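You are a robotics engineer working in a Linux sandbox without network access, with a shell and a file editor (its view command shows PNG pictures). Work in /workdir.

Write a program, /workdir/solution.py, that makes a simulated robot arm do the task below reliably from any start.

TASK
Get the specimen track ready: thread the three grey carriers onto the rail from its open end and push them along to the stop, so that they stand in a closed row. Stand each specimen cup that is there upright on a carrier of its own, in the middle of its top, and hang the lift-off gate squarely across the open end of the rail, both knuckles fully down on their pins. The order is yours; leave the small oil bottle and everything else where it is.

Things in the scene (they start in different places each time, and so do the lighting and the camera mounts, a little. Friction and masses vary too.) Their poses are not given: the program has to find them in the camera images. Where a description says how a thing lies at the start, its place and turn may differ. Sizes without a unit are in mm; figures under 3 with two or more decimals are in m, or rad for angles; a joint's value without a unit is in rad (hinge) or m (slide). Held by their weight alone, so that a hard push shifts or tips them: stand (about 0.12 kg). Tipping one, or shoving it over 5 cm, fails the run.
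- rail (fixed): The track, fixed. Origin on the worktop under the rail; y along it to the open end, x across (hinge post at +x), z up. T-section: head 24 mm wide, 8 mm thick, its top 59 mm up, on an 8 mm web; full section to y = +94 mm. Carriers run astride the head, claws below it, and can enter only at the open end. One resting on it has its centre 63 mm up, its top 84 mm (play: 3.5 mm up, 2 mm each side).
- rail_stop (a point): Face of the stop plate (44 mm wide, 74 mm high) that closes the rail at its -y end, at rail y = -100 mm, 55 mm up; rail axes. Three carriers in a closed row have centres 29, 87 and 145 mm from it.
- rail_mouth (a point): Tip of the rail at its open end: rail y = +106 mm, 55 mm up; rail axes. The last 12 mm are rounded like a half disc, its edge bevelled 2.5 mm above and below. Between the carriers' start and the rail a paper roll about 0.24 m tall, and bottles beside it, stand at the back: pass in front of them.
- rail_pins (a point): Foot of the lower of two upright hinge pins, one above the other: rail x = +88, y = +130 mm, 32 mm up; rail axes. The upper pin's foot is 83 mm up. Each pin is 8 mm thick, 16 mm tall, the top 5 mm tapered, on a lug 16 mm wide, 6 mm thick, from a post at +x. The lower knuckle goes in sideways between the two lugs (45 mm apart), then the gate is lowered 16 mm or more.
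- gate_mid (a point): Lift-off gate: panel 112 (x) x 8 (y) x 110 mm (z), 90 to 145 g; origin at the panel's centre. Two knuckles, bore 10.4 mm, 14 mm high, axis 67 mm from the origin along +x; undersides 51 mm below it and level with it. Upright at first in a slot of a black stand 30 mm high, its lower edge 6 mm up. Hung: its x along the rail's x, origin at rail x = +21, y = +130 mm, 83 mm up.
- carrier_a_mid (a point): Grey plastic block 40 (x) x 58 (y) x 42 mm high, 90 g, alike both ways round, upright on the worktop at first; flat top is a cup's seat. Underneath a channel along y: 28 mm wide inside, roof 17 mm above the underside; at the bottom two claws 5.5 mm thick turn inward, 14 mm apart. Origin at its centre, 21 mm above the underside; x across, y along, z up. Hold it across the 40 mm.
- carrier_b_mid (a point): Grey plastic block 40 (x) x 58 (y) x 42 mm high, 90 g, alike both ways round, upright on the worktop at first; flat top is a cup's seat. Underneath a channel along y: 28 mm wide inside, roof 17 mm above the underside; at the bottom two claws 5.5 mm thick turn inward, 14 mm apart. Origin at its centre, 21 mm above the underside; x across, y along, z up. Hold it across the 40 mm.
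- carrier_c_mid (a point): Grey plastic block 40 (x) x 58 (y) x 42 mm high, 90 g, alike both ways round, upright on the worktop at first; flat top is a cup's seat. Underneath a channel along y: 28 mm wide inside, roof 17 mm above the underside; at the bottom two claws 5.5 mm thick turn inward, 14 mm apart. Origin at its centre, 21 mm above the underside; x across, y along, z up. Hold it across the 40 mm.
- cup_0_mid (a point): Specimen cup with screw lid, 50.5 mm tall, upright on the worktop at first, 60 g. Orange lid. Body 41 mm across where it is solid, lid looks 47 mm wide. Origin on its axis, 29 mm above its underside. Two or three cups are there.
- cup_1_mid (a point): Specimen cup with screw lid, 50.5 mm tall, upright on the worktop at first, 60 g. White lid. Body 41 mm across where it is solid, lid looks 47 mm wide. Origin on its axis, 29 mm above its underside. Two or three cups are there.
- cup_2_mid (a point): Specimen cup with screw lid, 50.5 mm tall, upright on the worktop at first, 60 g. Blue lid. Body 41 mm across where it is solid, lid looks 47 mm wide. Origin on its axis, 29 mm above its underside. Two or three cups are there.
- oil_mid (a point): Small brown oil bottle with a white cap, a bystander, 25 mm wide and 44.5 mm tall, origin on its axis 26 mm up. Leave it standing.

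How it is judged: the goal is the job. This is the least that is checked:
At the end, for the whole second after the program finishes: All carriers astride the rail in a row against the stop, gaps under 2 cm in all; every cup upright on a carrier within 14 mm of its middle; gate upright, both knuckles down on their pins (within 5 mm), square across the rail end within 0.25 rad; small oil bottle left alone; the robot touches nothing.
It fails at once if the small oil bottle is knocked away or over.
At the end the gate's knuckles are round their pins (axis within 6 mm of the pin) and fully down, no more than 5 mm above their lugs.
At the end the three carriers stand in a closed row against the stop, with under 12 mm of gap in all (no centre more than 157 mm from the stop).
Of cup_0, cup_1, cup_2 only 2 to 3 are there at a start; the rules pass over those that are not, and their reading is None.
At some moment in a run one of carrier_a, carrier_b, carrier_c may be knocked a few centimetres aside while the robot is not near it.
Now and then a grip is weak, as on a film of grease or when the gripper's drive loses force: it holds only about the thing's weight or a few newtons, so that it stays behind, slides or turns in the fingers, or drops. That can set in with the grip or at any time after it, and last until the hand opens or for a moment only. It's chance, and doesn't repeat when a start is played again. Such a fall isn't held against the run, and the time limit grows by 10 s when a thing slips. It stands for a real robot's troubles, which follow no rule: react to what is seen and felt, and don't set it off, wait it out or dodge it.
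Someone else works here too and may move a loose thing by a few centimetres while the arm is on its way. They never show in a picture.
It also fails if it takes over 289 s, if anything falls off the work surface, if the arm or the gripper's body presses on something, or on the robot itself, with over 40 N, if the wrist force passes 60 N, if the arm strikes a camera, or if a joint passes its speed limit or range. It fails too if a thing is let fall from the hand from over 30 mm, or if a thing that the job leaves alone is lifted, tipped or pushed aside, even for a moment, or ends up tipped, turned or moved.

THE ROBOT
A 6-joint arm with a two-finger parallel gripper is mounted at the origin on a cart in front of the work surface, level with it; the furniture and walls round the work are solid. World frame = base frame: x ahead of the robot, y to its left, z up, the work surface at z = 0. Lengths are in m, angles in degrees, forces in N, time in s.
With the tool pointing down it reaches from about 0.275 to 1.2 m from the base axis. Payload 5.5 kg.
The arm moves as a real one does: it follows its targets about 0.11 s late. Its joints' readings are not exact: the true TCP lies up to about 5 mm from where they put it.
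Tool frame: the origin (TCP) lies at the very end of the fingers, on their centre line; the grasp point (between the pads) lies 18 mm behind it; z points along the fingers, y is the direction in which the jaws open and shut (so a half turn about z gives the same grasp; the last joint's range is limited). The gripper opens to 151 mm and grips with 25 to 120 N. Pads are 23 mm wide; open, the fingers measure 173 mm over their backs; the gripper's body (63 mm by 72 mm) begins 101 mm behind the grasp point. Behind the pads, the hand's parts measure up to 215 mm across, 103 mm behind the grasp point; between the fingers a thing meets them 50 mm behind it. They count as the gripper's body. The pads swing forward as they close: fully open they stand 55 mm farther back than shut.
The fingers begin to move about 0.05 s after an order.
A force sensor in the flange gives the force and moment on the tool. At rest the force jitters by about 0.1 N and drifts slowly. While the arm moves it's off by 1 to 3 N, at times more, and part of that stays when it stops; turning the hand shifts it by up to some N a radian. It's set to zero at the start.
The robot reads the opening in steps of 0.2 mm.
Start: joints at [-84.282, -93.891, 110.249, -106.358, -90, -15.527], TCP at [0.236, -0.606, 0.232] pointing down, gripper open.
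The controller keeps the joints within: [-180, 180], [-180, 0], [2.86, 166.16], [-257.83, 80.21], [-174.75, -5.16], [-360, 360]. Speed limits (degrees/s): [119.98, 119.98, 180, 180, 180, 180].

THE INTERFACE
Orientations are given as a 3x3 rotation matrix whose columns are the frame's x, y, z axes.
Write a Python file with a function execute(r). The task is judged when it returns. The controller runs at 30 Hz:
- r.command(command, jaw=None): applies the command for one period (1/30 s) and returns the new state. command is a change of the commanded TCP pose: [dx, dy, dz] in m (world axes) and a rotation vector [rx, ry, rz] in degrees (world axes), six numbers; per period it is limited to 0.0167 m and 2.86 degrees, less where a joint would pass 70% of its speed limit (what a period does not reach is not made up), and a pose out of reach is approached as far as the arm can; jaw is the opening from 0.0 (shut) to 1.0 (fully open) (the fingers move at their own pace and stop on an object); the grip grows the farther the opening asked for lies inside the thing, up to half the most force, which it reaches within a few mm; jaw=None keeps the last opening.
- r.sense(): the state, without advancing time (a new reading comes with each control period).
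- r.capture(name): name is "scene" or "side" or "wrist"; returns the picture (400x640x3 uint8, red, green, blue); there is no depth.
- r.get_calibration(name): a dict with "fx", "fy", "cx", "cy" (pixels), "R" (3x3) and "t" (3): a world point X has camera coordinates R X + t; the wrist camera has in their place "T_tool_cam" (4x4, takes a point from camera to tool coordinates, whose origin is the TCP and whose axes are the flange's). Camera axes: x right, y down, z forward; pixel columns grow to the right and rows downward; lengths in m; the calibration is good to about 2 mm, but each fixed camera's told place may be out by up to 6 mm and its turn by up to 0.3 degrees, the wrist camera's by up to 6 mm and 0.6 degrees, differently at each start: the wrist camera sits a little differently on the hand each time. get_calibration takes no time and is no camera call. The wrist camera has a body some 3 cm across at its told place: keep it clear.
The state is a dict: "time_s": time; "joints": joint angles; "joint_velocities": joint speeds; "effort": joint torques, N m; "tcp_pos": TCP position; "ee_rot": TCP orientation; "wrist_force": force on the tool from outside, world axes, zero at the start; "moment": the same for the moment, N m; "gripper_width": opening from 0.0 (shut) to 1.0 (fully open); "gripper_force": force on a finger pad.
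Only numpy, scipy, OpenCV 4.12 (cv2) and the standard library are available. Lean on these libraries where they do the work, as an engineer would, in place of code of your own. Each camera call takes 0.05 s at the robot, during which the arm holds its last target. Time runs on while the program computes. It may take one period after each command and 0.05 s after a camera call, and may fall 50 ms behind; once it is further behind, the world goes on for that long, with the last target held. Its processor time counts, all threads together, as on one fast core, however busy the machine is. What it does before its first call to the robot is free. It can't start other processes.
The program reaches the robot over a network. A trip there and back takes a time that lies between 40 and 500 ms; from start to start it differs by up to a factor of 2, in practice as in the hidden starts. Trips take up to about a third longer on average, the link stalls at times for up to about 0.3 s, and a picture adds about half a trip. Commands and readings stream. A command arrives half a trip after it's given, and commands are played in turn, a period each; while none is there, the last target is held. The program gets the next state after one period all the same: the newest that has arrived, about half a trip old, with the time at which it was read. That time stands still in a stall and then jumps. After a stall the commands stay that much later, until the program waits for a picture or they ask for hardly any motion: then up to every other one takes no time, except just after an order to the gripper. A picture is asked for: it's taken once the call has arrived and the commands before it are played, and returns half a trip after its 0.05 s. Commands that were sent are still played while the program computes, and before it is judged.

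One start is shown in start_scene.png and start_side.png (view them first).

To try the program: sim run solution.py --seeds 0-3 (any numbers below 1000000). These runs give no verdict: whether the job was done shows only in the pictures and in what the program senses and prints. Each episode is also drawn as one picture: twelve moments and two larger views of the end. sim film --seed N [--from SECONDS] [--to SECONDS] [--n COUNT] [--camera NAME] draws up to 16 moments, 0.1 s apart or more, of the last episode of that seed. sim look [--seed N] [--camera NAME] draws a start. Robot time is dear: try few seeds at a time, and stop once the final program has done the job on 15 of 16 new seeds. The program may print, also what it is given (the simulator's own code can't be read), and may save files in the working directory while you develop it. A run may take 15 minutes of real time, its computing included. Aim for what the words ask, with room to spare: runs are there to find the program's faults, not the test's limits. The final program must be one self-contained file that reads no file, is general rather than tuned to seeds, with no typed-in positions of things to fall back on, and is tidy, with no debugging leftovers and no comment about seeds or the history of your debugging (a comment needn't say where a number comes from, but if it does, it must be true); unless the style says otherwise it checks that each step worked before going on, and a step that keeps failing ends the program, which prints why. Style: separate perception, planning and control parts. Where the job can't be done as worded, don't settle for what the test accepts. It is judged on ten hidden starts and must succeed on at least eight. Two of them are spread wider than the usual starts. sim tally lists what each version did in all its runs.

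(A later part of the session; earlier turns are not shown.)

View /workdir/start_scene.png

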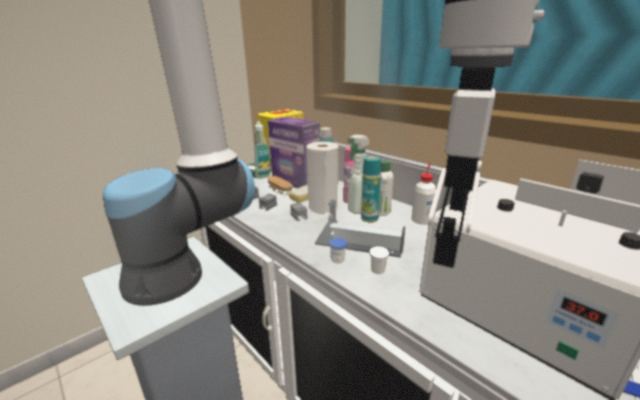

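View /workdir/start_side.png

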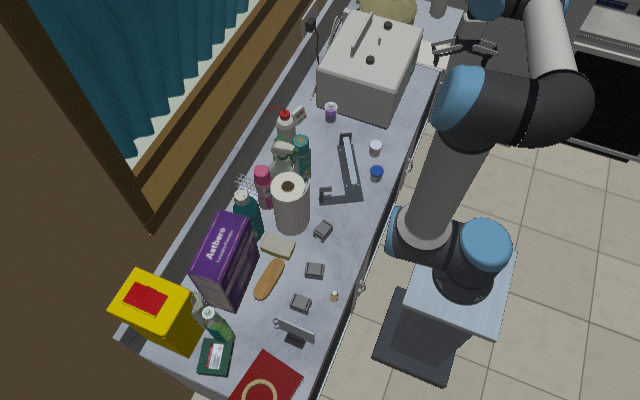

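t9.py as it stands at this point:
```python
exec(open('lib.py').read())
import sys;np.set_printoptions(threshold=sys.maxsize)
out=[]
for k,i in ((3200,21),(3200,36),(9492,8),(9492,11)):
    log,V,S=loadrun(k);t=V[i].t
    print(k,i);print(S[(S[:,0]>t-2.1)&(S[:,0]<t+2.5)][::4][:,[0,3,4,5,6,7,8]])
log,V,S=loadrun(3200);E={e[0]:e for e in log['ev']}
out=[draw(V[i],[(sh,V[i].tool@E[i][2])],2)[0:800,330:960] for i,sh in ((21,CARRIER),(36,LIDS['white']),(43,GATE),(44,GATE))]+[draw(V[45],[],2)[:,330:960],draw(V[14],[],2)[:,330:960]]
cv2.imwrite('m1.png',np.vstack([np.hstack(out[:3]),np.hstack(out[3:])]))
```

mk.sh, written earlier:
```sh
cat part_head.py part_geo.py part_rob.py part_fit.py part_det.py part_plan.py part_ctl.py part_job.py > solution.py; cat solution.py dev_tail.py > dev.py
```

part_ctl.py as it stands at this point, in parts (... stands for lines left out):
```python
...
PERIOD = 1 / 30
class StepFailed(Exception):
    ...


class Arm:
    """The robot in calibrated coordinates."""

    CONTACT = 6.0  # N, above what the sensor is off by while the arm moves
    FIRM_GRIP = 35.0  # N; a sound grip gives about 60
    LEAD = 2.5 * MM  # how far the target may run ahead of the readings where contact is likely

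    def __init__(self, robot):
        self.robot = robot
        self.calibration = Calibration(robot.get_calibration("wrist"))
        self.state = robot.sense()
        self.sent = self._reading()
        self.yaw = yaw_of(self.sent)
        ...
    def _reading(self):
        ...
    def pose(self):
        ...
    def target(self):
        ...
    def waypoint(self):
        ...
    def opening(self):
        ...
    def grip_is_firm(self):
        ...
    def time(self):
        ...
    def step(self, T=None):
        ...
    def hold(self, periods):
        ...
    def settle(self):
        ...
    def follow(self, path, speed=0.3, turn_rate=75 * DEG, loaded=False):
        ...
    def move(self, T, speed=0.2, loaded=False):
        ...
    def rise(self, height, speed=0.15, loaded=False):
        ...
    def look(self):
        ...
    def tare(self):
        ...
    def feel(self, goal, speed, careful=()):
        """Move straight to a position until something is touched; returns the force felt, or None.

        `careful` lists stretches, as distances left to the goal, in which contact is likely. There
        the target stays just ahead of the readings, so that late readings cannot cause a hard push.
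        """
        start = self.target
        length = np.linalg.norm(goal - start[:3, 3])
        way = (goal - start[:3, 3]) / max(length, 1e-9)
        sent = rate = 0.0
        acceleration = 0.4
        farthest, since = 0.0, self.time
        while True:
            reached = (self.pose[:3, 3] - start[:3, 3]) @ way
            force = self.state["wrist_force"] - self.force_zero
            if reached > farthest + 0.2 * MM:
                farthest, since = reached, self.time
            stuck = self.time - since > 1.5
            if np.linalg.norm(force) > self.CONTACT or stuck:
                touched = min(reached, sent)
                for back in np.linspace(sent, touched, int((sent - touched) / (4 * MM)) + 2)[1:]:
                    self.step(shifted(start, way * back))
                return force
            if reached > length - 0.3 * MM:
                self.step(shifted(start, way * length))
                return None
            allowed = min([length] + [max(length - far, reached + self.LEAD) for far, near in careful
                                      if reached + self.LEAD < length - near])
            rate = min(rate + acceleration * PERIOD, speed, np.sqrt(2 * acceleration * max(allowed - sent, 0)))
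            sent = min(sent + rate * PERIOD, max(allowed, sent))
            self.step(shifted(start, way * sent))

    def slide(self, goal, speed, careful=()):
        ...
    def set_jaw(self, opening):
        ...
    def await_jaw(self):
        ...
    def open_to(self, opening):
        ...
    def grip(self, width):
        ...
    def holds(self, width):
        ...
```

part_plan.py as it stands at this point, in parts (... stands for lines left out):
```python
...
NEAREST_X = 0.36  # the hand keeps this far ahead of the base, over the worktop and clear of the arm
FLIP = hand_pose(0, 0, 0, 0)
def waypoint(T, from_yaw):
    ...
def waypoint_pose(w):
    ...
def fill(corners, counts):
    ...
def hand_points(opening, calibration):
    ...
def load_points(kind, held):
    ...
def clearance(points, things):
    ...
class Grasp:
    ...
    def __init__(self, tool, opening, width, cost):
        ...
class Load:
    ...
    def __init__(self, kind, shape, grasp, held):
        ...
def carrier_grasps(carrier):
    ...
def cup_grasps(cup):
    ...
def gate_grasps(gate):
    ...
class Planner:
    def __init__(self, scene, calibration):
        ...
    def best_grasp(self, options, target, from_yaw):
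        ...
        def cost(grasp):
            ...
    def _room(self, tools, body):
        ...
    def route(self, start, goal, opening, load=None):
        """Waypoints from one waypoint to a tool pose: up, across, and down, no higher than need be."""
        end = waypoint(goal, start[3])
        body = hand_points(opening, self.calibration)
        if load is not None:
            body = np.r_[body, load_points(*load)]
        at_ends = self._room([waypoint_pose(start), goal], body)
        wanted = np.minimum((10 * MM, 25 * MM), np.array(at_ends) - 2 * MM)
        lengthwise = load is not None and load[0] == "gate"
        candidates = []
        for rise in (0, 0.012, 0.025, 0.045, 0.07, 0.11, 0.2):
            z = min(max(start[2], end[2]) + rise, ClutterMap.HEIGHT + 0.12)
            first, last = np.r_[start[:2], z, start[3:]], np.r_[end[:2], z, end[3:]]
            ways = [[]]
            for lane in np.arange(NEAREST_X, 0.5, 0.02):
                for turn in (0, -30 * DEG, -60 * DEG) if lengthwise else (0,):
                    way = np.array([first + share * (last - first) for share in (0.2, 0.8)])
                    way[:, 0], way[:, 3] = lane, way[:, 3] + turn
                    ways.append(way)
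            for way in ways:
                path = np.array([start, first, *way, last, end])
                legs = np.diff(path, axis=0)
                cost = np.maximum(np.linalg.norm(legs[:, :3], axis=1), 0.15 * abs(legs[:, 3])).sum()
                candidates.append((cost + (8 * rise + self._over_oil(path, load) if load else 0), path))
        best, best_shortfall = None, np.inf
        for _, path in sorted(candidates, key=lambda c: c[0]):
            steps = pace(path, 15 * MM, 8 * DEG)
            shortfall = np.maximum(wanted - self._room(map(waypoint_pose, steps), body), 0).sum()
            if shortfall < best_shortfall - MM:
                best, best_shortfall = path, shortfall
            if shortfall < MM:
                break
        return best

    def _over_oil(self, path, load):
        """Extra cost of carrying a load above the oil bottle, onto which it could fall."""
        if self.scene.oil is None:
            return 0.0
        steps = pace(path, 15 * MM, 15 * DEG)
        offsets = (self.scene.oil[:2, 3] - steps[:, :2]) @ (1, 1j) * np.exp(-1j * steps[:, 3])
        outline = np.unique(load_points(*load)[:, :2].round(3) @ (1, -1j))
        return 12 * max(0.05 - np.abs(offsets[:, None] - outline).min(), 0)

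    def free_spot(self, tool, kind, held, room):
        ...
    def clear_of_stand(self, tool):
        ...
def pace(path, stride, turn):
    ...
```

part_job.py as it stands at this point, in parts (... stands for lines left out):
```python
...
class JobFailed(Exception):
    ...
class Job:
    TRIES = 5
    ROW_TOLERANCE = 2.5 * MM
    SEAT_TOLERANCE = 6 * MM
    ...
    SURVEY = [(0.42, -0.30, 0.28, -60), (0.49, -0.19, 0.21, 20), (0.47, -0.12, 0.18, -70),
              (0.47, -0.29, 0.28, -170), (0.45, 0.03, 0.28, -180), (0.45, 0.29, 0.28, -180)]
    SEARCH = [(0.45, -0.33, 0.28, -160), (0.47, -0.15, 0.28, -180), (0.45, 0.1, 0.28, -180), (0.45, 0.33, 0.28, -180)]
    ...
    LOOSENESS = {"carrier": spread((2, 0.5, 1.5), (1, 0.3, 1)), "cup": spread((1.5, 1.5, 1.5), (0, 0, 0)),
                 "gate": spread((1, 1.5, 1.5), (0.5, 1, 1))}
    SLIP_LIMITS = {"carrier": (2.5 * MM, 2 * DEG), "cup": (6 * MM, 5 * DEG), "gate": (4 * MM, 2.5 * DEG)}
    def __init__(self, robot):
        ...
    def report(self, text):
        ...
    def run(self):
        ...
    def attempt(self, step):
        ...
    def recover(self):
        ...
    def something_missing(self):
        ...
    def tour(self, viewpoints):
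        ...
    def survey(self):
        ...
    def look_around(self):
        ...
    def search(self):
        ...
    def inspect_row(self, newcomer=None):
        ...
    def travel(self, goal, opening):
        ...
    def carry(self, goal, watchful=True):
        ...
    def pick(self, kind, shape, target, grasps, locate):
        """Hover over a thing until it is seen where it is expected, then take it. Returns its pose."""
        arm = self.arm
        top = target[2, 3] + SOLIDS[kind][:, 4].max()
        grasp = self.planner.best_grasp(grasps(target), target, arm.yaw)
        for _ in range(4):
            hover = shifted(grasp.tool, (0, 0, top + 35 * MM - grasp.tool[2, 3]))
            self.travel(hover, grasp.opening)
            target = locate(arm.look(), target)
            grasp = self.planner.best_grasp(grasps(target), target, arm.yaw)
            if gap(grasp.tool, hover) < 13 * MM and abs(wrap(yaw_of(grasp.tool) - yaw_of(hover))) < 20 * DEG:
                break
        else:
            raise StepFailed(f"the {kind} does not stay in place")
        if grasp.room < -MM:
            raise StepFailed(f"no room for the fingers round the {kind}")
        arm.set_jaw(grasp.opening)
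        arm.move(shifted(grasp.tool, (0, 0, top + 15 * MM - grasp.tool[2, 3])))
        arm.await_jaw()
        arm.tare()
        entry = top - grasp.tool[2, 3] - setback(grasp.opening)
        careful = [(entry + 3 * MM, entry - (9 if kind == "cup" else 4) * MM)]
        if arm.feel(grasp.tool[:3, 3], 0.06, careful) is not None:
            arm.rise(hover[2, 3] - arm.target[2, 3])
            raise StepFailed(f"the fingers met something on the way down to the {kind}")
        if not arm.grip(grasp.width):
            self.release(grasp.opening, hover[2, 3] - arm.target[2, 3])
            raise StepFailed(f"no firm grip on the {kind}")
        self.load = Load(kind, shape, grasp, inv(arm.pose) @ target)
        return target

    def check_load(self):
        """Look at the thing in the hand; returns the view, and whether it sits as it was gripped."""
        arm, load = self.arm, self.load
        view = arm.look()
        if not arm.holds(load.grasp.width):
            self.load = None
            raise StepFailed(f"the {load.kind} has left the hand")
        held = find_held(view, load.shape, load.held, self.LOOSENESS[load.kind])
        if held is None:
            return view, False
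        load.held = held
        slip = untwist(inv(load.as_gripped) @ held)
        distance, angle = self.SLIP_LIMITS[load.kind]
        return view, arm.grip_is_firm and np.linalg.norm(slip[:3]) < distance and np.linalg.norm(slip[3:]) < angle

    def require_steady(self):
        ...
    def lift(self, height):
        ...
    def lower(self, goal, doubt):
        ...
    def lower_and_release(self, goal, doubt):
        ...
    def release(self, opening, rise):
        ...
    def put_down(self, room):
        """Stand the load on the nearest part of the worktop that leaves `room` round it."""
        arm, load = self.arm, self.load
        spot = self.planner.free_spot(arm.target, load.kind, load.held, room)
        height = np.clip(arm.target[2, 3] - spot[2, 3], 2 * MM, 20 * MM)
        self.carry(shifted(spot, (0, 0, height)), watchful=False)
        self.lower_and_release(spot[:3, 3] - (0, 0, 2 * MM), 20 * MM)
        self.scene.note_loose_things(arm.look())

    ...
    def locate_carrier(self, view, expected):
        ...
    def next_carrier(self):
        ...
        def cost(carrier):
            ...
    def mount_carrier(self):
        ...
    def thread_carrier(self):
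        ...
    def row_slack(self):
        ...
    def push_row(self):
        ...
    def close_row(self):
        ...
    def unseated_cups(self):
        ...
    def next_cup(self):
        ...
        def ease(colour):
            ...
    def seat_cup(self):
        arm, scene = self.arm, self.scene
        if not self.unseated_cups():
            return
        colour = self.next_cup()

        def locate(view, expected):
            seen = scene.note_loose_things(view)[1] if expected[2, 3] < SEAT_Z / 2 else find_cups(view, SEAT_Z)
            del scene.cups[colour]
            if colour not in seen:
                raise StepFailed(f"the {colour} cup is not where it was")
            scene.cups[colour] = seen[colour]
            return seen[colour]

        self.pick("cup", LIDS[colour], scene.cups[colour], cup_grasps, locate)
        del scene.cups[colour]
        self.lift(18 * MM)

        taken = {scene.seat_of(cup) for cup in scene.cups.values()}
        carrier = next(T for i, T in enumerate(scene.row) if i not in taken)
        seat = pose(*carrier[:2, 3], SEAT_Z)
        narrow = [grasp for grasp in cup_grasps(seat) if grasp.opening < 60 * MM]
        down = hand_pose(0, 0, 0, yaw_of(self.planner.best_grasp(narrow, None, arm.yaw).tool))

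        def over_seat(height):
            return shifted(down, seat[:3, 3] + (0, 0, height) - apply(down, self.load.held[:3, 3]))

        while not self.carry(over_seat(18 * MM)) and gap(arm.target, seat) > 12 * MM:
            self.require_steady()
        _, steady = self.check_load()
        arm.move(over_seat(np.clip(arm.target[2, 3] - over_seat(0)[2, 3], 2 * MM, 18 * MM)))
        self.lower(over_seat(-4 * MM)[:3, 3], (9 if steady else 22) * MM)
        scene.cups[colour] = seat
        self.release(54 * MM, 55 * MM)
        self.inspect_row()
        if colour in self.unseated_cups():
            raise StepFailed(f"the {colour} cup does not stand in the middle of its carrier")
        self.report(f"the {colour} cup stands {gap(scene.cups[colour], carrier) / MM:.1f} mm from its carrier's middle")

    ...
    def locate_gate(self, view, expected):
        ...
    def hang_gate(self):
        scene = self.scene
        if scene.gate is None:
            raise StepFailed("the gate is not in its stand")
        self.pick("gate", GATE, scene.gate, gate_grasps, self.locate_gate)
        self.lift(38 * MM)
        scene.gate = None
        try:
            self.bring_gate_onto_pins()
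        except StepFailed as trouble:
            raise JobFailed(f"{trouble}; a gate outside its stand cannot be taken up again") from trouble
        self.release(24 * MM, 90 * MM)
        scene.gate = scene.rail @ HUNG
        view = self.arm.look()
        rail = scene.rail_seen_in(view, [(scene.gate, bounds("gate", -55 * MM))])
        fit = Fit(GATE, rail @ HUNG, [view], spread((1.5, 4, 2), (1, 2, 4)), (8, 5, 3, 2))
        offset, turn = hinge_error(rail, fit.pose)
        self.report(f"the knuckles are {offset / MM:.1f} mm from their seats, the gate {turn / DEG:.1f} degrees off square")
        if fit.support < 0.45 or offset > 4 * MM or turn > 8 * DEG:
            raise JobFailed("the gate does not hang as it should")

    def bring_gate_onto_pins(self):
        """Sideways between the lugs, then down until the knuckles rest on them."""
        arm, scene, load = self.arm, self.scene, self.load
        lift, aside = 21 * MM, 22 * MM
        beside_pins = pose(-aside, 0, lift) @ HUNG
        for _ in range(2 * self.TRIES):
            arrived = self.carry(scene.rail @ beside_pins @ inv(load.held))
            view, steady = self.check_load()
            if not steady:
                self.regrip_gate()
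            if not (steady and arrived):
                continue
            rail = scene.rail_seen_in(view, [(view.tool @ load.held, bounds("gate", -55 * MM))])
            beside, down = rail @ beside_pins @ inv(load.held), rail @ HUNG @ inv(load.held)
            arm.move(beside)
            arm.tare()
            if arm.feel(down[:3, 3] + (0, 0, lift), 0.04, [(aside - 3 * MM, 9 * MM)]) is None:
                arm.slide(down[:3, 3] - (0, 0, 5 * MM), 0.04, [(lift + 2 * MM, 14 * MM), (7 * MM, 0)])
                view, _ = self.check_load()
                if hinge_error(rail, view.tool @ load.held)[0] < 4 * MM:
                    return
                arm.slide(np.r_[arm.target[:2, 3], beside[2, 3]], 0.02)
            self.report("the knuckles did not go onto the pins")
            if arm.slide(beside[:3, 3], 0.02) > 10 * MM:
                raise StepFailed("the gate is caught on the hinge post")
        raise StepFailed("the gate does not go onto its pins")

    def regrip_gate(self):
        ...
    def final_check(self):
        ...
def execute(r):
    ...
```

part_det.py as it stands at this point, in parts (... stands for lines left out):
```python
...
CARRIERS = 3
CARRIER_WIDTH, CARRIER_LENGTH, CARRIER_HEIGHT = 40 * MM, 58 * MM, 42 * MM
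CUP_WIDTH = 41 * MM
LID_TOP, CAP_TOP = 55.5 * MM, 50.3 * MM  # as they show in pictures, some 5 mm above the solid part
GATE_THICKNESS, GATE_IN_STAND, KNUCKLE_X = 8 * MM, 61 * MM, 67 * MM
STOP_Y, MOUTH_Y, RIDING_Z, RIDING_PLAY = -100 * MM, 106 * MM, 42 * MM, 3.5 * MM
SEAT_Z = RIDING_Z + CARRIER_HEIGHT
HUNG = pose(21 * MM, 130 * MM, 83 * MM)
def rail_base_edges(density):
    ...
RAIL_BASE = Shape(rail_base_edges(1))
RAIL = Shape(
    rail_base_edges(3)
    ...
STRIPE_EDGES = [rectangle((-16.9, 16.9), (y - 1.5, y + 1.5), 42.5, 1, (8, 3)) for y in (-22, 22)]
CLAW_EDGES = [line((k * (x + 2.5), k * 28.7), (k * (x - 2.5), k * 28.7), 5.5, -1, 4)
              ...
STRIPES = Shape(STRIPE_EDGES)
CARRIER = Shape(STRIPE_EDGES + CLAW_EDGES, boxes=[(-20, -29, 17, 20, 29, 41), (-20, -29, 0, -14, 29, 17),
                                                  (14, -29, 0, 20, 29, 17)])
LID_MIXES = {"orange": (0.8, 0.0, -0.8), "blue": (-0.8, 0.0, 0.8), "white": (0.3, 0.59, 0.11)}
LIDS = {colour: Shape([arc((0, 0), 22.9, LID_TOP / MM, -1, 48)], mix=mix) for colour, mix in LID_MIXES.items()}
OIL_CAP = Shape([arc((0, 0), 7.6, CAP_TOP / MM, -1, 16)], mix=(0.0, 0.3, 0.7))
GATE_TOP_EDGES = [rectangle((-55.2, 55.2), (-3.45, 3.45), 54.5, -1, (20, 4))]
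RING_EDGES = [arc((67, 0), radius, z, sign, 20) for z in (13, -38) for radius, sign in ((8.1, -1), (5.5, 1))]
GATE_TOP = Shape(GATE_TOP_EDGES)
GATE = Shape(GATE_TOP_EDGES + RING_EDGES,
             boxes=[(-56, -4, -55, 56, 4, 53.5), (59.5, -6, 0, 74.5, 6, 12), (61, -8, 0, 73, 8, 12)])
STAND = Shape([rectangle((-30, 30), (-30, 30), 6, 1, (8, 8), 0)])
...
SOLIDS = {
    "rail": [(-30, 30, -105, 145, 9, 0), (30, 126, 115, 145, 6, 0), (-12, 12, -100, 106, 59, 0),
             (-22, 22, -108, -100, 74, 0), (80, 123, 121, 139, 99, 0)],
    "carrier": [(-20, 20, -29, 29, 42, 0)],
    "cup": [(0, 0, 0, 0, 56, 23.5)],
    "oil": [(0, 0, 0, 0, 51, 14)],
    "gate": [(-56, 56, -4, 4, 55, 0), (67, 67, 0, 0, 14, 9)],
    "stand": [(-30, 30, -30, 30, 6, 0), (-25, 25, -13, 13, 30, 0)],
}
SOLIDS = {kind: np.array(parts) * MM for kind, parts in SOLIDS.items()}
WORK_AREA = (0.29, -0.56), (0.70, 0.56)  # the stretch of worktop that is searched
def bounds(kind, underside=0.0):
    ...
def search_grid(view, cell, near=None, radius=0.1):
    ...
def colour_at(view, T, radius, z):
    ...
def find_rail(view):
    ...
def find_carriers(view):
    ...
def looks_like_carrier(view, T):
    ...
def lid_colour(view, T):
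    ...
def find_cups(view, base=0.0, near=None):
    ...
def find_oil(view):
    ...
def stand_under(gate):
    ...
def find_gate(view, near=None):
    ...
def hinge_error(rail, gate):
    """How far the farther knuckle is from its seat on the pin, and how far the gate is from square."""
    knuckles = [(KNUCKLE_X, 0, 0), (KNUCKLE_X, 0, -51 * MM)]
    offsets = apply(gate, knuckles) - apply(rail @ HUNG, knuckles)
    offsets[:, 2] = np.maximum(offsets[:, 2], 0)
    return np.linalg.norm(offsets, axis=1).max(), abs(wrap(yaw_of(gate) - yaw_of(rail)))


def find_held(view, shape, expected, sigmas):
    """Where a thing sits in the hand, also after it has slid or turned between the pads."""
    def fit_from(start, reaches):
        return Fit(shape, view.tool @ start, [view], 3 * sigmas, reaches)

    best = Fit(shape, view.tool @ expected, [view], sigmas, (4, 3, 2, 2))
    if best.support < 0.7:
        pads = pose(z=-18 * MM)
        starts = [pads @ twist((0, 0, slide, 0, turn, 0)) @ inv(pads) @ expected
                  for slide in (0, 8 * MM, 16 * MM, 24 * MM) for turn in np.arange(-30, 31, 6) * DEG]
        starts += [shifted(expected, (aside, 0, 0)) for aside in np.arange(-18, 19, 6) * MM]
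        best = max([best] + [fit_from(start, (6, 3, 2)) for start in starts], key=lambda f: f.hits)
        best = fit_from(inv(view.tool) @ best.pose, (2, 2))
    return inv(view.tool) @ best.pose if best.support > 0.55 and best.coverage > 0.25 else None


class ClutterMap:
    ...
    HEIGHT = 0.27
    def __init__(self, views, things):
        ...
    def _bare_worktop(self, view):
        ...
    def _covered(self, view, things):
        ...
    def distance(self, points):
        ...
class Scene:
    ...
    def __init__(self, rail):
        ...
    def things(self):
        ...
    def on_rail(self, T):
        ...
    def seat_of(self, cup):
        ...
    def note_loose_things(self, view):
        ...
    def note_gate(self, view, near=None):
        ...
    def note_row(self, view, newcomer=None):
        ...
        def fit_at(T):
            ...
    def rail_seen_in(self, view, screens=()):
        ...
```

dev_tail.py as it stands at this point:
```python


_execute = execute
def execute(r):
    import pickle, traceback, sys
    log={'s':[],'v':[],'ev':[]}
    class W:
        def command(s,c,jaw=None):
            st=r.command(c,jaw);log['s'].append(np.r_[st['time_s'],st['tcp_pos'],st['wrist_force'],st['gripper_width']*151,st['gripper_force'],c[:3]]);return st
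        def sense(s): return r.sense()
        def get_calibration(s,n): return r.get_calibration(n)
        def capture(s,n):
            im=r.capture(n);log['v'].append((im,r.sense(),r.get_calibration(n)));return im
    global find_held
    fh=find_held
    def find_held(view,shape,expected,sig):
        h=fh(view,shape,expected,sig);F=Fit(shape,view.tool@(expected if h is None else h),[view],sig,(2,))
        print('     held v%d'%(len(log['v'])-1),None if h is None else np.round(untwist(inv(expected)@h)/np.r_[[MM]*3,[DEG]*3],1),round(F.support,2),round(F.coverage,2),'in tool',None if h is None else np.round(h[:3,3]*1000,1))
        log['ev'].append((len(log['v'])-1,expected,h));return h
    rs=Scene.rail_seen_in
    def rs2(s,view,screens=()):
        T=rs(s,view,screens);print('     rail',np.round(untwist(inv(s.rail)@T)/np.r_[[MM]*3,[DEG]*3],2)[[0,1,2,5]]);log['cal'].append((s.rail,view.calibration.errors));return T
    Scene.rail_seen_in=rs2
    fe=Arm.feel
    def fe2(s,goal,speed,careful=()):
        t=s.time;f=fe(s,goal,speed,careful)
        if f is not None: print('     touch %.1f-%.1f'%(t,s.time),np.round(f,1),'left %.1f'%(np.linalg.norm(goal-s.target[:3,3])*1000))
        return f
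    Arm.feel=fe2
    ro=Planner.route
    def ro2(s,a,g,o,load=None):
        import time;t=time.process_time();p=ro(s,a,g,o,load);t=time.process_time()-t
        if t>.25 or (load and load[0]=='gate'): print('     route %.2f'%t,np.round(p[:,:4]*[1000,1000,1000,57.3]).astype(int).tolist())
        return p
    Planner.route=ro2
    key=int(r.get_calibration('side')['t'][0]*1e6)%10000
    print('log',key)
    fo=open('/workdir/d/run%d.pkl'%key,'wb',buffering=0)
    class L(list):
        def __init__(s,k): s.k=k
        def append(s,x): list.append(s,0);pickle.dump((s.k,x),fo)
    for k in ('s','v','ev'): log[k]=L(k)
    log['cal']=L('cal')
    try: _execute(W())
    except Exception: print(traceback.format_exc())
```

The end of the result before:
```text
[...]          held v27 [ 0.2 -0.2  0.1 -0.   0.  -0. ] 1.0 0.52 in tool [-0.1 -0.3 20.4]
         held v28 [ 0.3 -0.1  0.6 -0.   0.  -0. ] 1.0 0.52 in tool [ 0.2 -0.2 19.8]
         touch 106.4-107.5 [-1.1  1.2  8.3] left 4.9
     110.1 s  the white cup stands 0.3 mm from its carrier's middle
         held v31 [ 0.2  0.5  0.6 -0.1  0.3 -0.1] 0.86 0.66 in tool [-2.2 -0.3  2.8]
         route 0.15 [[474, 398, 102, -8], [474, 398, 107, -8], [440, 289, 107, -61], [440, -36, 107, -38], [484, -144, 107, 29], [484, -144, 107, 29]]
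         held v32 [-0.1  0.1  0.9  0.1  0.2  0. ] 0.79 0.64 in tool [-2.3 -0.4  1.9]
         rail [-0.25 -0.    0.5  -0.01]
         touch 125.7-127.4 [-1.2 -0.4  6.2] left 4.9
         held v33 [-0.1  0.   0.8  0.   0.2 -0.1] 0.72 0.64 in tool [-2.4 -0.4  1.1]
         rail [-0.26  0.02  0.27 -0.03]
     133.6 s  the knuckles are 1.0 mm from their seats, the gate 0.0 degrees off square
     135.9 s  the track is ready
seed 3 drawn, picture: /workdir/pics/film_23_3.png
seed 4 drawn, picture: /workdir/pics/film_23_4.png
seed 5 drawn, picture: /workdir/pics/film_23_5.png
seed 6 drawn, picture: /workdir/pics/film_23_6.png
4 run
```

```bash
cd /workdir; cat > t9.py <<'E'
exec(open('lib.py').read())
import sys;np.set_printoptions(threshold=sys.maxsize)
out=[]
for k,ii in ((9252,(44,45)),(2524,(35,)),(8639,(32,33,34))):
    log,V,S=loadrun(k);rail=log['cal'][0][0];E={e[0]:e for e in log['ev']}
    d=np.linalg.norm(S[:,4:7]-cv2.medianBlur(S[:,4:7].astype('f4'),1)*0-np.array([np.median(S[max(0,i-45):i+45,4:7],0) for i in range(len(S))]),axis=1)
    print(k,[(round(S[i,0],1),round(d[i])) for i in range(1,len(S)-1) if d[i]>20 and d[i]==d[max(0,i-15):i+15].max()])
    for i in ii:
        v=V[i]
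        if i in E: T=v.tool@(E[i][2] if E[i][2] is not None else E[i][1])
        else:
            F=Fit(GATE,rail@HUNG,[v],spread((1.5,4,2),(1,2,4)),(8,5,3,2));T=F.pose;print(untwist(inv(rail@HUNG)@T)/np.r_[[MM]*3,[DEG]*3],F.support)
        out.append(draw(v,[(GATE,T)],2.5)[100:950,600:1050])
    if k==8639: print(S[(S[:,0]>126)&(S[:,0]<134)][::6][:,[0,3,4,5,6,7,8]])
    if k==9252: print(S[(S[:,0]>52)&(S[:,0]<58)][::5][:,[0,1,2,3,4,5,6,7,8]])
cv2.imwrite('m1.png',np.vstack([np.hstack(out[:3]),np.hstack(out[3:])]))
E
python3 t9.py
```

View /workdir/m1.png

View /workdir/pics/film_23_3.png

```text
9252 [(np.float64(19.6), 27), (np.float64(21.8), 45), (np.float64(30.0), 24), (np.float64(57.3), 49), (np.float64(92.0), 24), (np.float64(114.6), 31), (np.float64(141.3), 32), (np.float64(154.6), 33), (np.float64(175.4), 23)]
[-0.81 -0.28 -0.37 -0.43 -1.69  0.04] 0.7941176470588235
[[ 52.03 387.05 251.68  21.88  -2.32  -2.37   0.17  67.94   0.  ]
 [ 52.19 386.75 251.61  14.96  -2.32  -2.73  -0.67  67.94   0.  ]
 [ 52.36 386.9  251.64  14.29  -2.23  -2.64  -0.34  67.94   0.  ]
 [ 52.52 386.95 251.65  14.3   -2.17  -2.46  -0.29  65.06   0.  ]
 [ 52.69 387.16 251.7   14.5   -8.79  -4.81  18.03  56.87  40.48]
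 [ 52.87 387.47 251.77  14.77  -4.34  -3.16   9.73  56.43  62.06]
 [ 53.02 387.42 251.76  14.86  -1.46  -2.36   0.79  56.21  62.91]
 [ 53.2  386.73 251.59  17.93  -2.08  -2.74  -2.09  56.21  63.28]
 [ 53.37 386.8  251.61  27.33  -2.12  -2.73  -1.11  56.21  63.28]
 [ 53.53 386.89 251.64  38.72  -1.94  -3.09  -1.08  56.21  63.28]
 [ 53.7  386.91 251.65  50.19  -2.47  -2.93  -1.62  56.21  63.28]
 [ 53.86 386.96 251.66  60.7   -2.6   -2.88  -1.61  56.21  63.28]
 [ 54.02 387.05 251.68  67.77  -2.75  -3.08  -1.17  56.21  63.28]
 [ 54.2  386.98 251.6   69.23  -1.98  -2.62  -0.96  56.21  63.28]
 [ 54.36 386.87 248.07  69.24  -1.89  -1.24  -0.93  56.21  63.28]
 [ 54.53 387.01 230.58  68.11  -2.72  -3.21  -1.07  56.21  63.28]
 [ 54.7  387.08 214.97  56.73  -1.37  -2.77  -0.91  56.21  63.28]
 [ 54.86 386.66 211.61  40.61  -2.76  -2.49  -1.37  56.21  63.29]
 [ 55.02 386.51 211.44  34.95  -2.57  -2.63  -1.21  56.21  63.29]
 [ 55.2  386.69 211.47  34.7   -2.2   -2.54  -0.94  56.21  63.29]
 [ 55.37 386.71 211.48  34.71  -2.27  -2.61  -0.84  56.21  63.29]
 [ 55.52 386.74 211.48  32.89  -2.5   -2.51  -1.43  56.21  63.29]
 [ 55.68 386.75 211.49  31.36  -2.18  -2.74  -0.67  56.21  63.29]
 [ 55.87 386.69 211.47  29.28  -2.05  -2.54  -0.94  56.21  63.29]
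 [ 56.02 386.71 211.47  27.47  -2.02  -2.88  -0.47  56.21  63.29]
 [ 56.19 386.72 211.47  25.65  -2.07  -2.84  -1.05  56.21  63.29]
 [ 56.36 386.7  211.48  23.84  -2.34  -2.92  -0.81  56.21  63.29]
 [ 56.52 386.7  211.47  21.94  -2.28  -2.65  -1.06  56.21  63.29]
 [ 56.7  386.71 211.48  20.06  -1.91  -2.65  -0.7   56.21  63.29]
 [ 56.85 386.7  211.47  18.42  -2.15  -2.87  -0.75  56.21  63.29]
 [ 57.02 386.69 211.47  16.48  -2.27  -2.93  -0.8   56.21  63.29]
 [ 57.18 386.71 211.47  14.8   -7.25  -3.51  15.29  56.21  64.83]
 [ 57.36 388.19 211.56  14.66 -11.63  -4.14  32.54  56.21  66.65]
 [ 57.53 386.89 211.5   14.81  -2.11  -2.88  -0.12  67.94   0.  ]
 [ 57.7  386.76 211.48  14.92  -1.8   -2.9   -0.26  67.94   0.  ]
 [ 57.87 386.53 211.45  19.64  -2.5   -3.    -1.66  67.94   0.  ]]
2524 [(np.float64(51.2), 26), (np.float64(85.1), 26), (np.float64(103.6), 21), (np.float64(109.0), 26), (np.float64(122.9), 29), (np.float64(143.6), 31)]
[-2.52  0.51 -1.35 -0.12  3.23 -0.74] 0.8804347826086957
8639 [(np.float64(30.8), 39), (np.float64(39.5), 25), (np.float64(75.8), 26), (np.float64(97.8), 24), (np.float64(110.8), 29), (np.float64(129.6), 25)]
[-1.09  0.05 -3.3  -0.02 -1.94 -0.32] 0.7647058823529411
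[[126.03 107.45   6.51  -1.14  -0.8    5.75  59.54]
 [126.24 107.44   6.51  -0.97  -0.62   5.75  59.54]
 [126.44 107.44   6.07  -1.15  -1.31   5.75  59.54]
 [126.64 107.45   6.41  -1.21  -1.19   5.75  59.54]
 [126.84 107.45   6.45  -1.18  -0.96   5.75  59.54]
 [127.04 107.45   5.87  -1.3   -1.12   5.75  59.54]
 [127.22 107.47   6.74  -1.28  -1.47   5.75  59.54]
 [127.42 107.45   6.76  -1.11  -0.91   5.75  59.54]
 [127.62 106.69   6.02  -0.96  -0.41   5.75  59.54]
 [127.84 104.13   6.42  -0.91  -0.46   5.75  59.54]
 [127.92 103.     6.34  -1.02  -0.8    5.75  59.54]
 [128.24 101.19   6.41  -0.84  -0.82   5.75  59.54]
 [128.43 100.44   6.51  -1.05  -0.64   5.75  59.54]
 [128.63  98.35   6.25  -0.8   -0.87   5.75  59.54]
 [128.82  96.56   6.11  -1.22  -0.89   5.75  59.54]
 [129.04  91.27   6.19  -0.71  -1.18   5.75  59.54]
 [129.24  88.31   6.56  -0.84  -0.42   5.75  59.54]
 [129.43  86.13   5.11  -0.64   5.19   5.75  60.31]
 [129.64  86.03   6.37  -0.01   4.23   5.75  60.36]
 [130.02  86.37   6.6   -1.13   1.99   5.75  59.94]
 [130.2   86.36   6.73  -1.38   2.17   5.75  59.94]
 [130.42  86.37   6.68  -1.21   2.04   5.75  59.94]
 [130.61  86.37   6.89  -1.25   2.05   5.75  59.94]
 [130.82  86.37   6.83  -1.19   2.14   5.75  59.94]
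 [131.02  86.36   6.74  -1.14   1.98   5.75  59.94]
 [131.21  86.37   6.91  -1.15   2.16   5.75  59.94]
 [131.41  86.36   6.84  -1.26   2.09   5.75  59.94]
 [131.62  86.37   6.66  -1.03   2.19   5.75  59.94]
 [131.82  86.37   6.62  -1.31   2.33   5.75  59.94]
 [132.08  86.36   6.63  -1.16   1.83   6.42  45.06]
 [132.28  86.14   6.28  -1.12   0.47  23.9    0.  ]
 [132.47  86.45   6.28  -1.21  -0.09  23.9    0.  ]
 [132.68  96.47   6.12  -0.73  -1.12  23.9    0.  ]
 [132.88 124.47   6.45  -0.79   0.86  23.9    0.  ]
 [133.07 148.29   5.91  -0.71  -0.4   23.9    0.  ]
 [133.28 171.61   5.61  -1.3    0.64  23.9    0.  ]
 [133.47 176.12   6.42  -1.03  -0.01  23.9    0.  ]
 [133.76 176.14   6.42  -1.25  -0.26  23.9    0.  ]]
```

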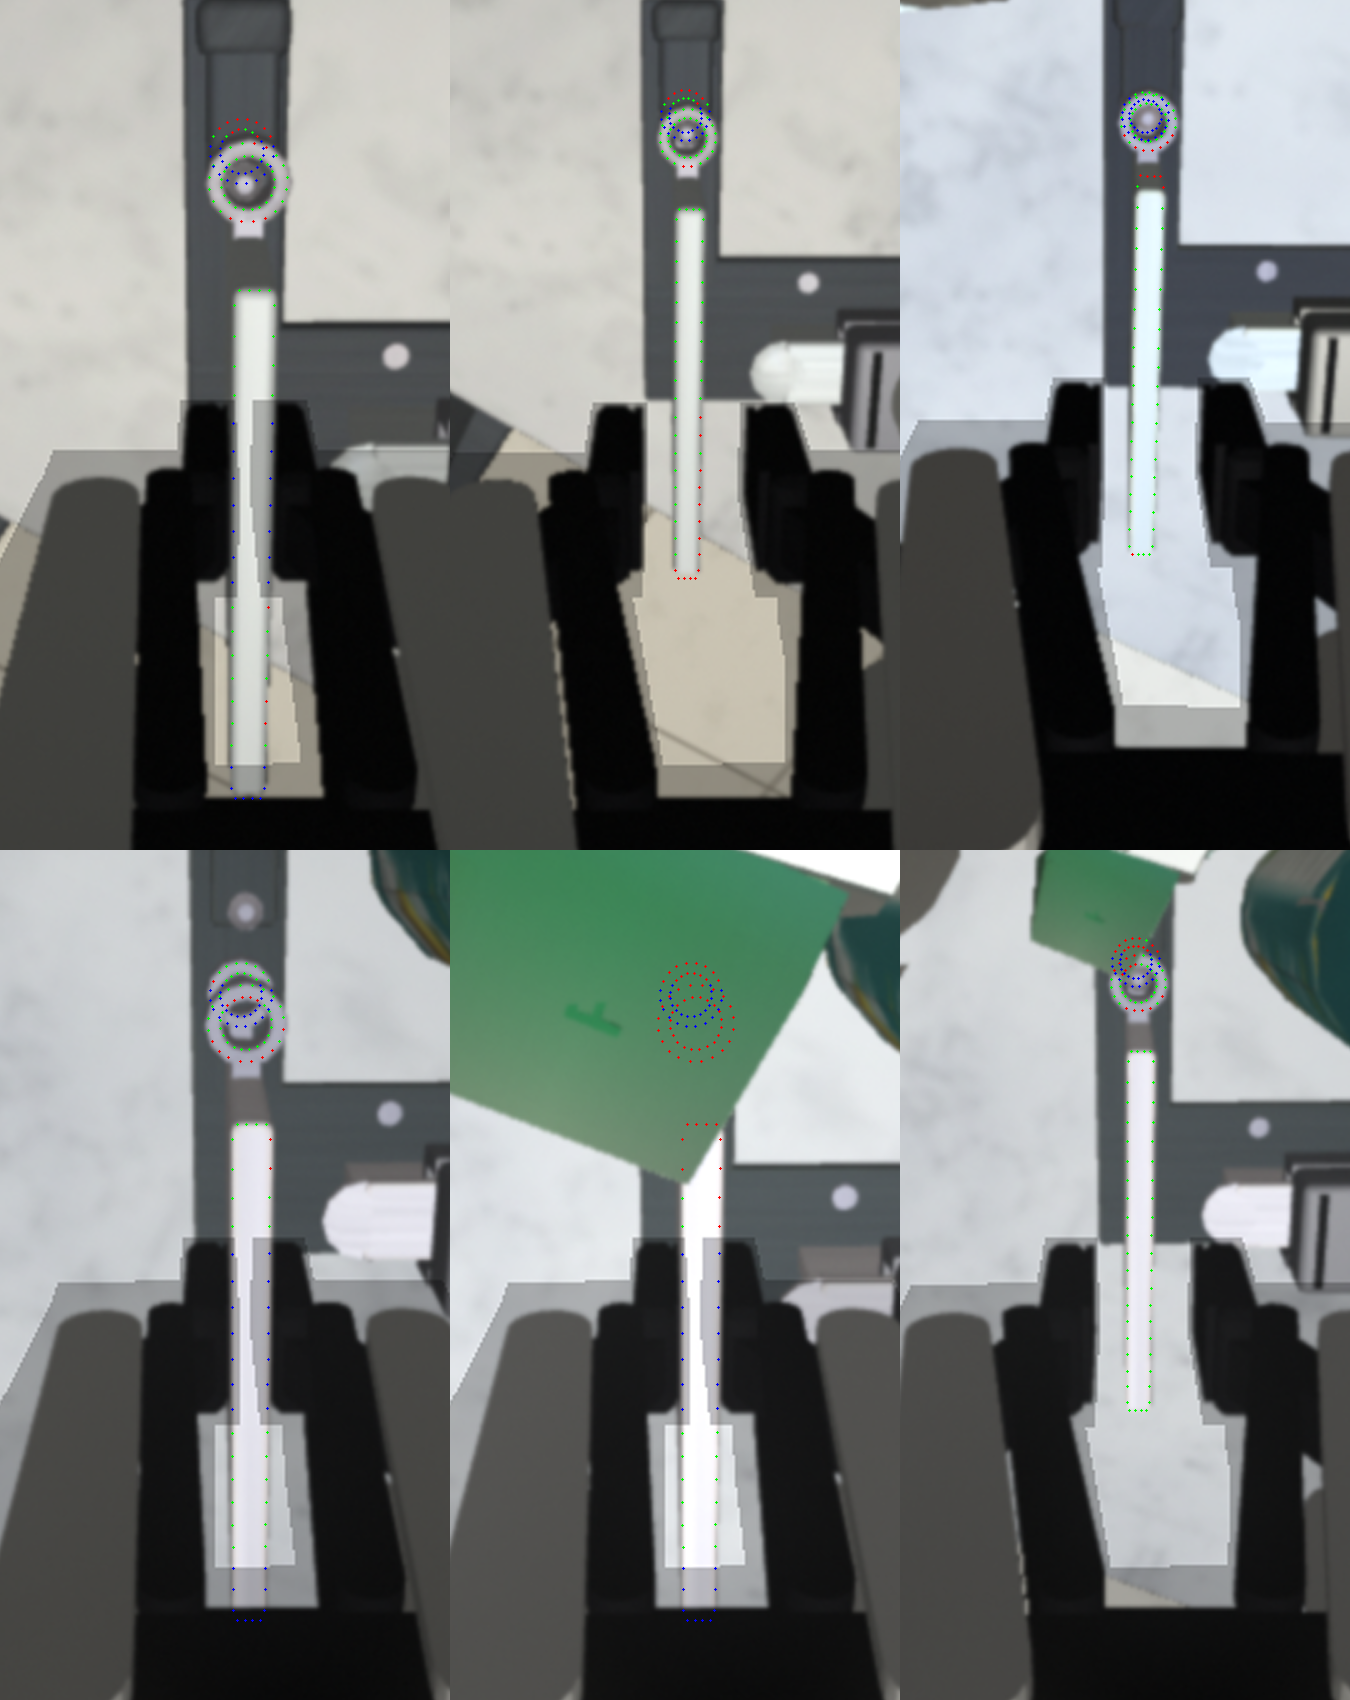

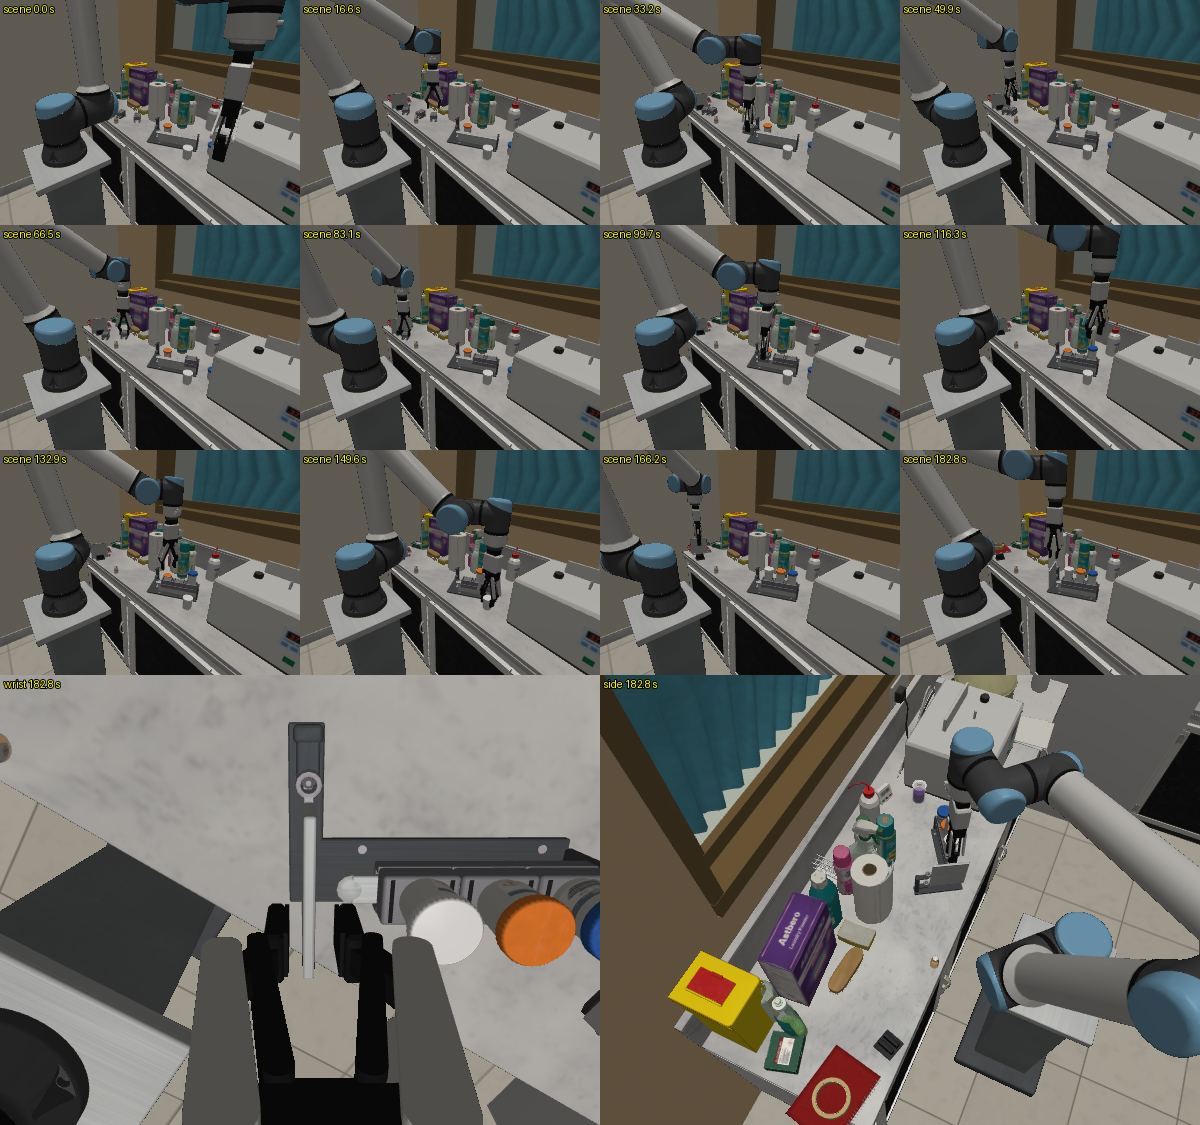

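```bash
cd /workdir; python3 - <<'E'
s=open('part_ctl.py').read()
s=s.replace("    LEAD = 2.5 * MM  # how far the target may run ahead of the readings where contact is likely\n","    # How far the target may run ahead of the readings where contact is likely; the arm is stiffer up and down.\n    LEVEL_LEAD, UPRIGHT_LEAD = 2.2 * MM, 1.2 * MM\n")
s=s.replace("        sent = rate = 0.0\n","        lead = self.UPRIGHT_LEAD if abs(way[2]) > 0.5 else self.LEVEL_LEAD\n        sent = rate = 0.0\n").replace("self.LEAD","lead")
open('part_ctl.py','w').write(s)
s=open('part_plan.py').read()
a=s.index("        lengthwise = load");b=s.index("        best, best_shortfall = None")
s=s[:a]+'''        candidates = []
        for way in self._ways(start, end, turning=load is not None and load[0] == "gate"):
            legs = np.diff(way, axis=0)
            cost = np.maximum(np.hypot(legs[:, 0], legs[:, 1]), 0.15 * abs(legs[:, 3])).sum()
            cost += self._over_oil(way, load) if load else 0
            for rise in (0, 0.012, 0.025, 0.045, 0.07, 0.11, 0.2):
                path = np.r_[[start], way, [end]]
                path[1:-1, 2] = min(max(start[2], end[2]) + rise, ClutterMap.HEIGHT + 0.12)
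                candidates.append((cost + (10 if load else 2) * rise, path))
'''+s[b:]
s=s.replace('''    def _over_oil(''','''    @staticmethod
    def _ways(start, end, turning):
        """The straight way, and ways along lanes parallel to the worktop's edge, perhaps with the hand turned."""
        yield np.array([start, end])
        for lane in np.arange(NEAREST_X, 0.5, 0.02):
            for turn in (0, -30 * DEG, -60 * DEG) if turning else (0,):
                for shares in (0.2, 0.8), (0.15, 0.6):
                    via = np.array([start + share * (end - start) for share in shares])
                    via[:, 0], via[:, 3] = lane, via[:, 3] + turn
                    yield np.r_[[start], via, [end]]

    def _over_oil(''')
open('part_plan.py','w').write(s)
s=open('part_job.py').read()
s=s.replace("""        held = find_held(view, load.shape, load.held, self.LOOSENESS[load.kind])
        if held is None:
            return view, False
""","""        held = find_held(view, load.shape, load.as_gripped, self.LOOSENESS[load.kind])
        if held is None:  # at the hinge, tall things can come between the camera and the gate
            return view, arm.grip_is_firm and load.kind == "gate"
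""")
s=s.replace("lift, aside = 21 * MM, 22 * MM","lift, aside = 21 * MM, 42 * MM").replace("[(aside - 3 * MM, 9 * MM)]","[(18 * MM, 9 * MM)]")
s=s.replace("[(lift + 2 * MM, 14 * MM), (7 * MM, 0)]","[(lift + MM, 15 * MM), (7 * MM, 0)]")
s=s.replace("""        view = self.arm.look()
        rail = scene.rail_seen_in(view, [(scene.gate, bounds("gate", -55 * MM))])
        fit = Fit(GATE, rail @ HUNG, [view], spread((1.5, 4, 2), (1, 2, 4)), (8, 5, 3, 2))
        offset, turn = hinge_error(rail, fit.pose)
""","""        self.check_gate()

    def check_gate(self):
        scene = self.scene
        self.arm.move(shifted(self.arm.target, -30 * MM * scene.rail[:3, 0]))
        view = self.arm.look()
        rail = scene.rail_seen_in(view, [(scene.gate, bounds("gate", -55 * MM))])
        fit = Fit(GATE, rail @ HUNG, [view], spread((1.5, 4, 2), (1, 1.5, 4)), (6, 4, 3, 2), [(rail, RAIL.boxes)])
        offset, turn = hinge_error(rail, fit.pose)
""")
s=s.replace("offset > 4 * MM or turn","offset > 5 * MM or turn")
s=s.replace("(9 if steady else 22) * MM","(8 if steady else 22) * MM").replace("entry - (9 if kind == \"cup\" else 4) * MM","entry - (8 if kind == \"cup\" else 3) * MM").replace("entry + 3 * MM","entry + 2.5 * MM")
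s=s.replace("""        self.lower_and_release(spot[:3, 3] - (0, 0, 2 * MM), 20 * MM)""","""        self.lower_and_release(spot[:3, 3] - (0, 0, 2 * MM), 22 * MM)""")
open('part_job.py','w').write(s)
s=open('part_det.py').read()
s=s.replace("def find_held(view, shape, expected, sigmas):","def find_held(view, shape, expected, sigmas):")
open('part_det.py','w').write(s)
s=open('dev_tail.py').read()
s=s.replace("""        def command(s,c,jaw=None):
""","""        def command(s,c,jaw=None):
            if inj['n'] is not None:
                inj['n']-=1
                if inj['n']==0: jaw=inj['w']/151;print('     INJECT',r.sense()['time_s'],r.sense()['tcp_pos'].round(3));inj['n']=None
""").replace("    class W:","""    inj={'n':None};todo=list(INJECT)
    ca=Job.carry
    def ca2(s,goal,watchful=True):
        for t in todo:
            if t[0]==s.load.kind and watchful: todo.remove(t);inj['n']=t[1];inj['w']=t[2];break
        return ca(s,goal,watchful)
    Job.carry=ca2
    class W:""")
s="INJECT=[]\n"+s
open('dev_tail.py','w').write(s)
E
sh mk.sh; sed -i "s/^INJECT=.*/INJECT=[('carrier',35,40.05),('cup',25,41.1),('gate',50,8.0)]/" dev.py; sim run dev.py --seeds 10-12 | grep -v "rail \["
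```

```text
seed 10: stopped at 50.95 s: the arm or the gripper's body pressed on something with over 40 N (gripper body on far_clutter_c1) (50.95 s, 2.23 s of it while the program computed)
  peaks (forces smoothed over 0.04 s; joint_speed as a share of its limit): {'wrist_N': 39.37, 'joint_speed': 0.51}; upsets: ['carrier_b knocked at 14.6 s']
  printed:
    log 6560
      12.8 s  found 3 carriers and the cups: blue, white
         held v7 [-0.3  0.3 -0.2  0.  -0.   0.1] 1.0 0.8 in tool [-0.  -0.3 16.7]
         INJECT 22.525 [0.441 0.117 0.073]
         held v8 [  2.5 -12.6   6.  -19.6   0.6   5.1] 0.64 0.78 in tool [12.9 -3.1 10.5]
      23.3 s  mount_carrier: the carrier slips in the fingers
         touch 26.4-26.7 [-1.8 -0.3  6.6] left 22.3
         held v11 [ 0.4  0.4 -0.  -0.2  0.   0.1] 1.0 0.8 in tool [ 0.2 -0.2 16.5]
         held v12 [ 0.3  0.2  0.2 -0.4  0.   0.1] 1.0 0.8 in tool [ 0.4 -0.1 16.3]
         touch 40.1-45.5 [-2.8  6.4  1.8] left 2.3
      47.9 s  carrier 1 is on the rail, gaps 0.2 mm
seed 11: stopped at 26.79 s: the force at the wrist passed 60 N (26.79 s, 1.92 s of it while the program computed)
  peaks (forces smoothed over 0.04 s; joint_speed as a share of its limit): {'wrist_N': 60.96, 'joint_speed': 0.46}; upsets: ['carrier_c knocked at 20.9 s']
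  printed:
    log 6745
      12.9 s  found 3 carriers and the cups: orange, white
         held v7 [0.1 0.3 0.1 0.3 0.  0.1] 1.0 0.82 in tool [-5.8 -0.2 16.3]
         INJECT 22.6667 [0.456 0.12  0.072]
         held v8 None 0.02 0.82 in tool None
      23.6 s  mount_carrier: the carrier slips in the fingers
seed 12: stopped at 67.59 s: the force at the wrist passed 60 N (67.59 s, 2.88 s of it while the program computed)
  peaks (forces smoothed over 0.04 s; joint_speed as a share of its limit): {'wrist_N': 75.41, 'joint_speed': 0.61}; upsets: ['carrier_a knocked at 13.6 s']
  printed:
    log 6079
      13.2 s  found 3 carriers and the cups: blue, orange, white
      17.2 s  mount_carrier: the carrier is not where it was
         held v14 [-0.1  0.5  0.   0.1  0.   0. ] 1.0 0.83 in tool [ 0.  -0.1 16.4]
         INJECT 39.6417 [0.405 0.143 0.061]
         held v15 [-0.2  0.3  0.4 -0.1  0.   0. ] 1.0 0.83 in tool [ 0.2 -0.  16.1]
      40.6 s  mount_carrier: the carrier slips in the fingers
         held v18 [ 0.6  0.2 -0.   0.1  0.   0.1] 1.0 0.85 in tool [-0.  -0.  16.5]
         held v19 [ 0.5 -0.   0.  -0.1  0.   0.2] 1.0 0.83 in tool [ 0.2  0.  16.5]
         touch 57.7-63.7 [-3.5  6.8  1.7] left 2.4
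      66.3 s  carrier 1 is on the rail, gaps 0.1 mm
seed 10 drawn, picture: /workdir/pics/film_26_10.png
seed 11 drawn, picture: /workdir/pics/film_26_11.png
seed 12 drawn, picture: /workdir/pics/film_26_12.png
3 run
```

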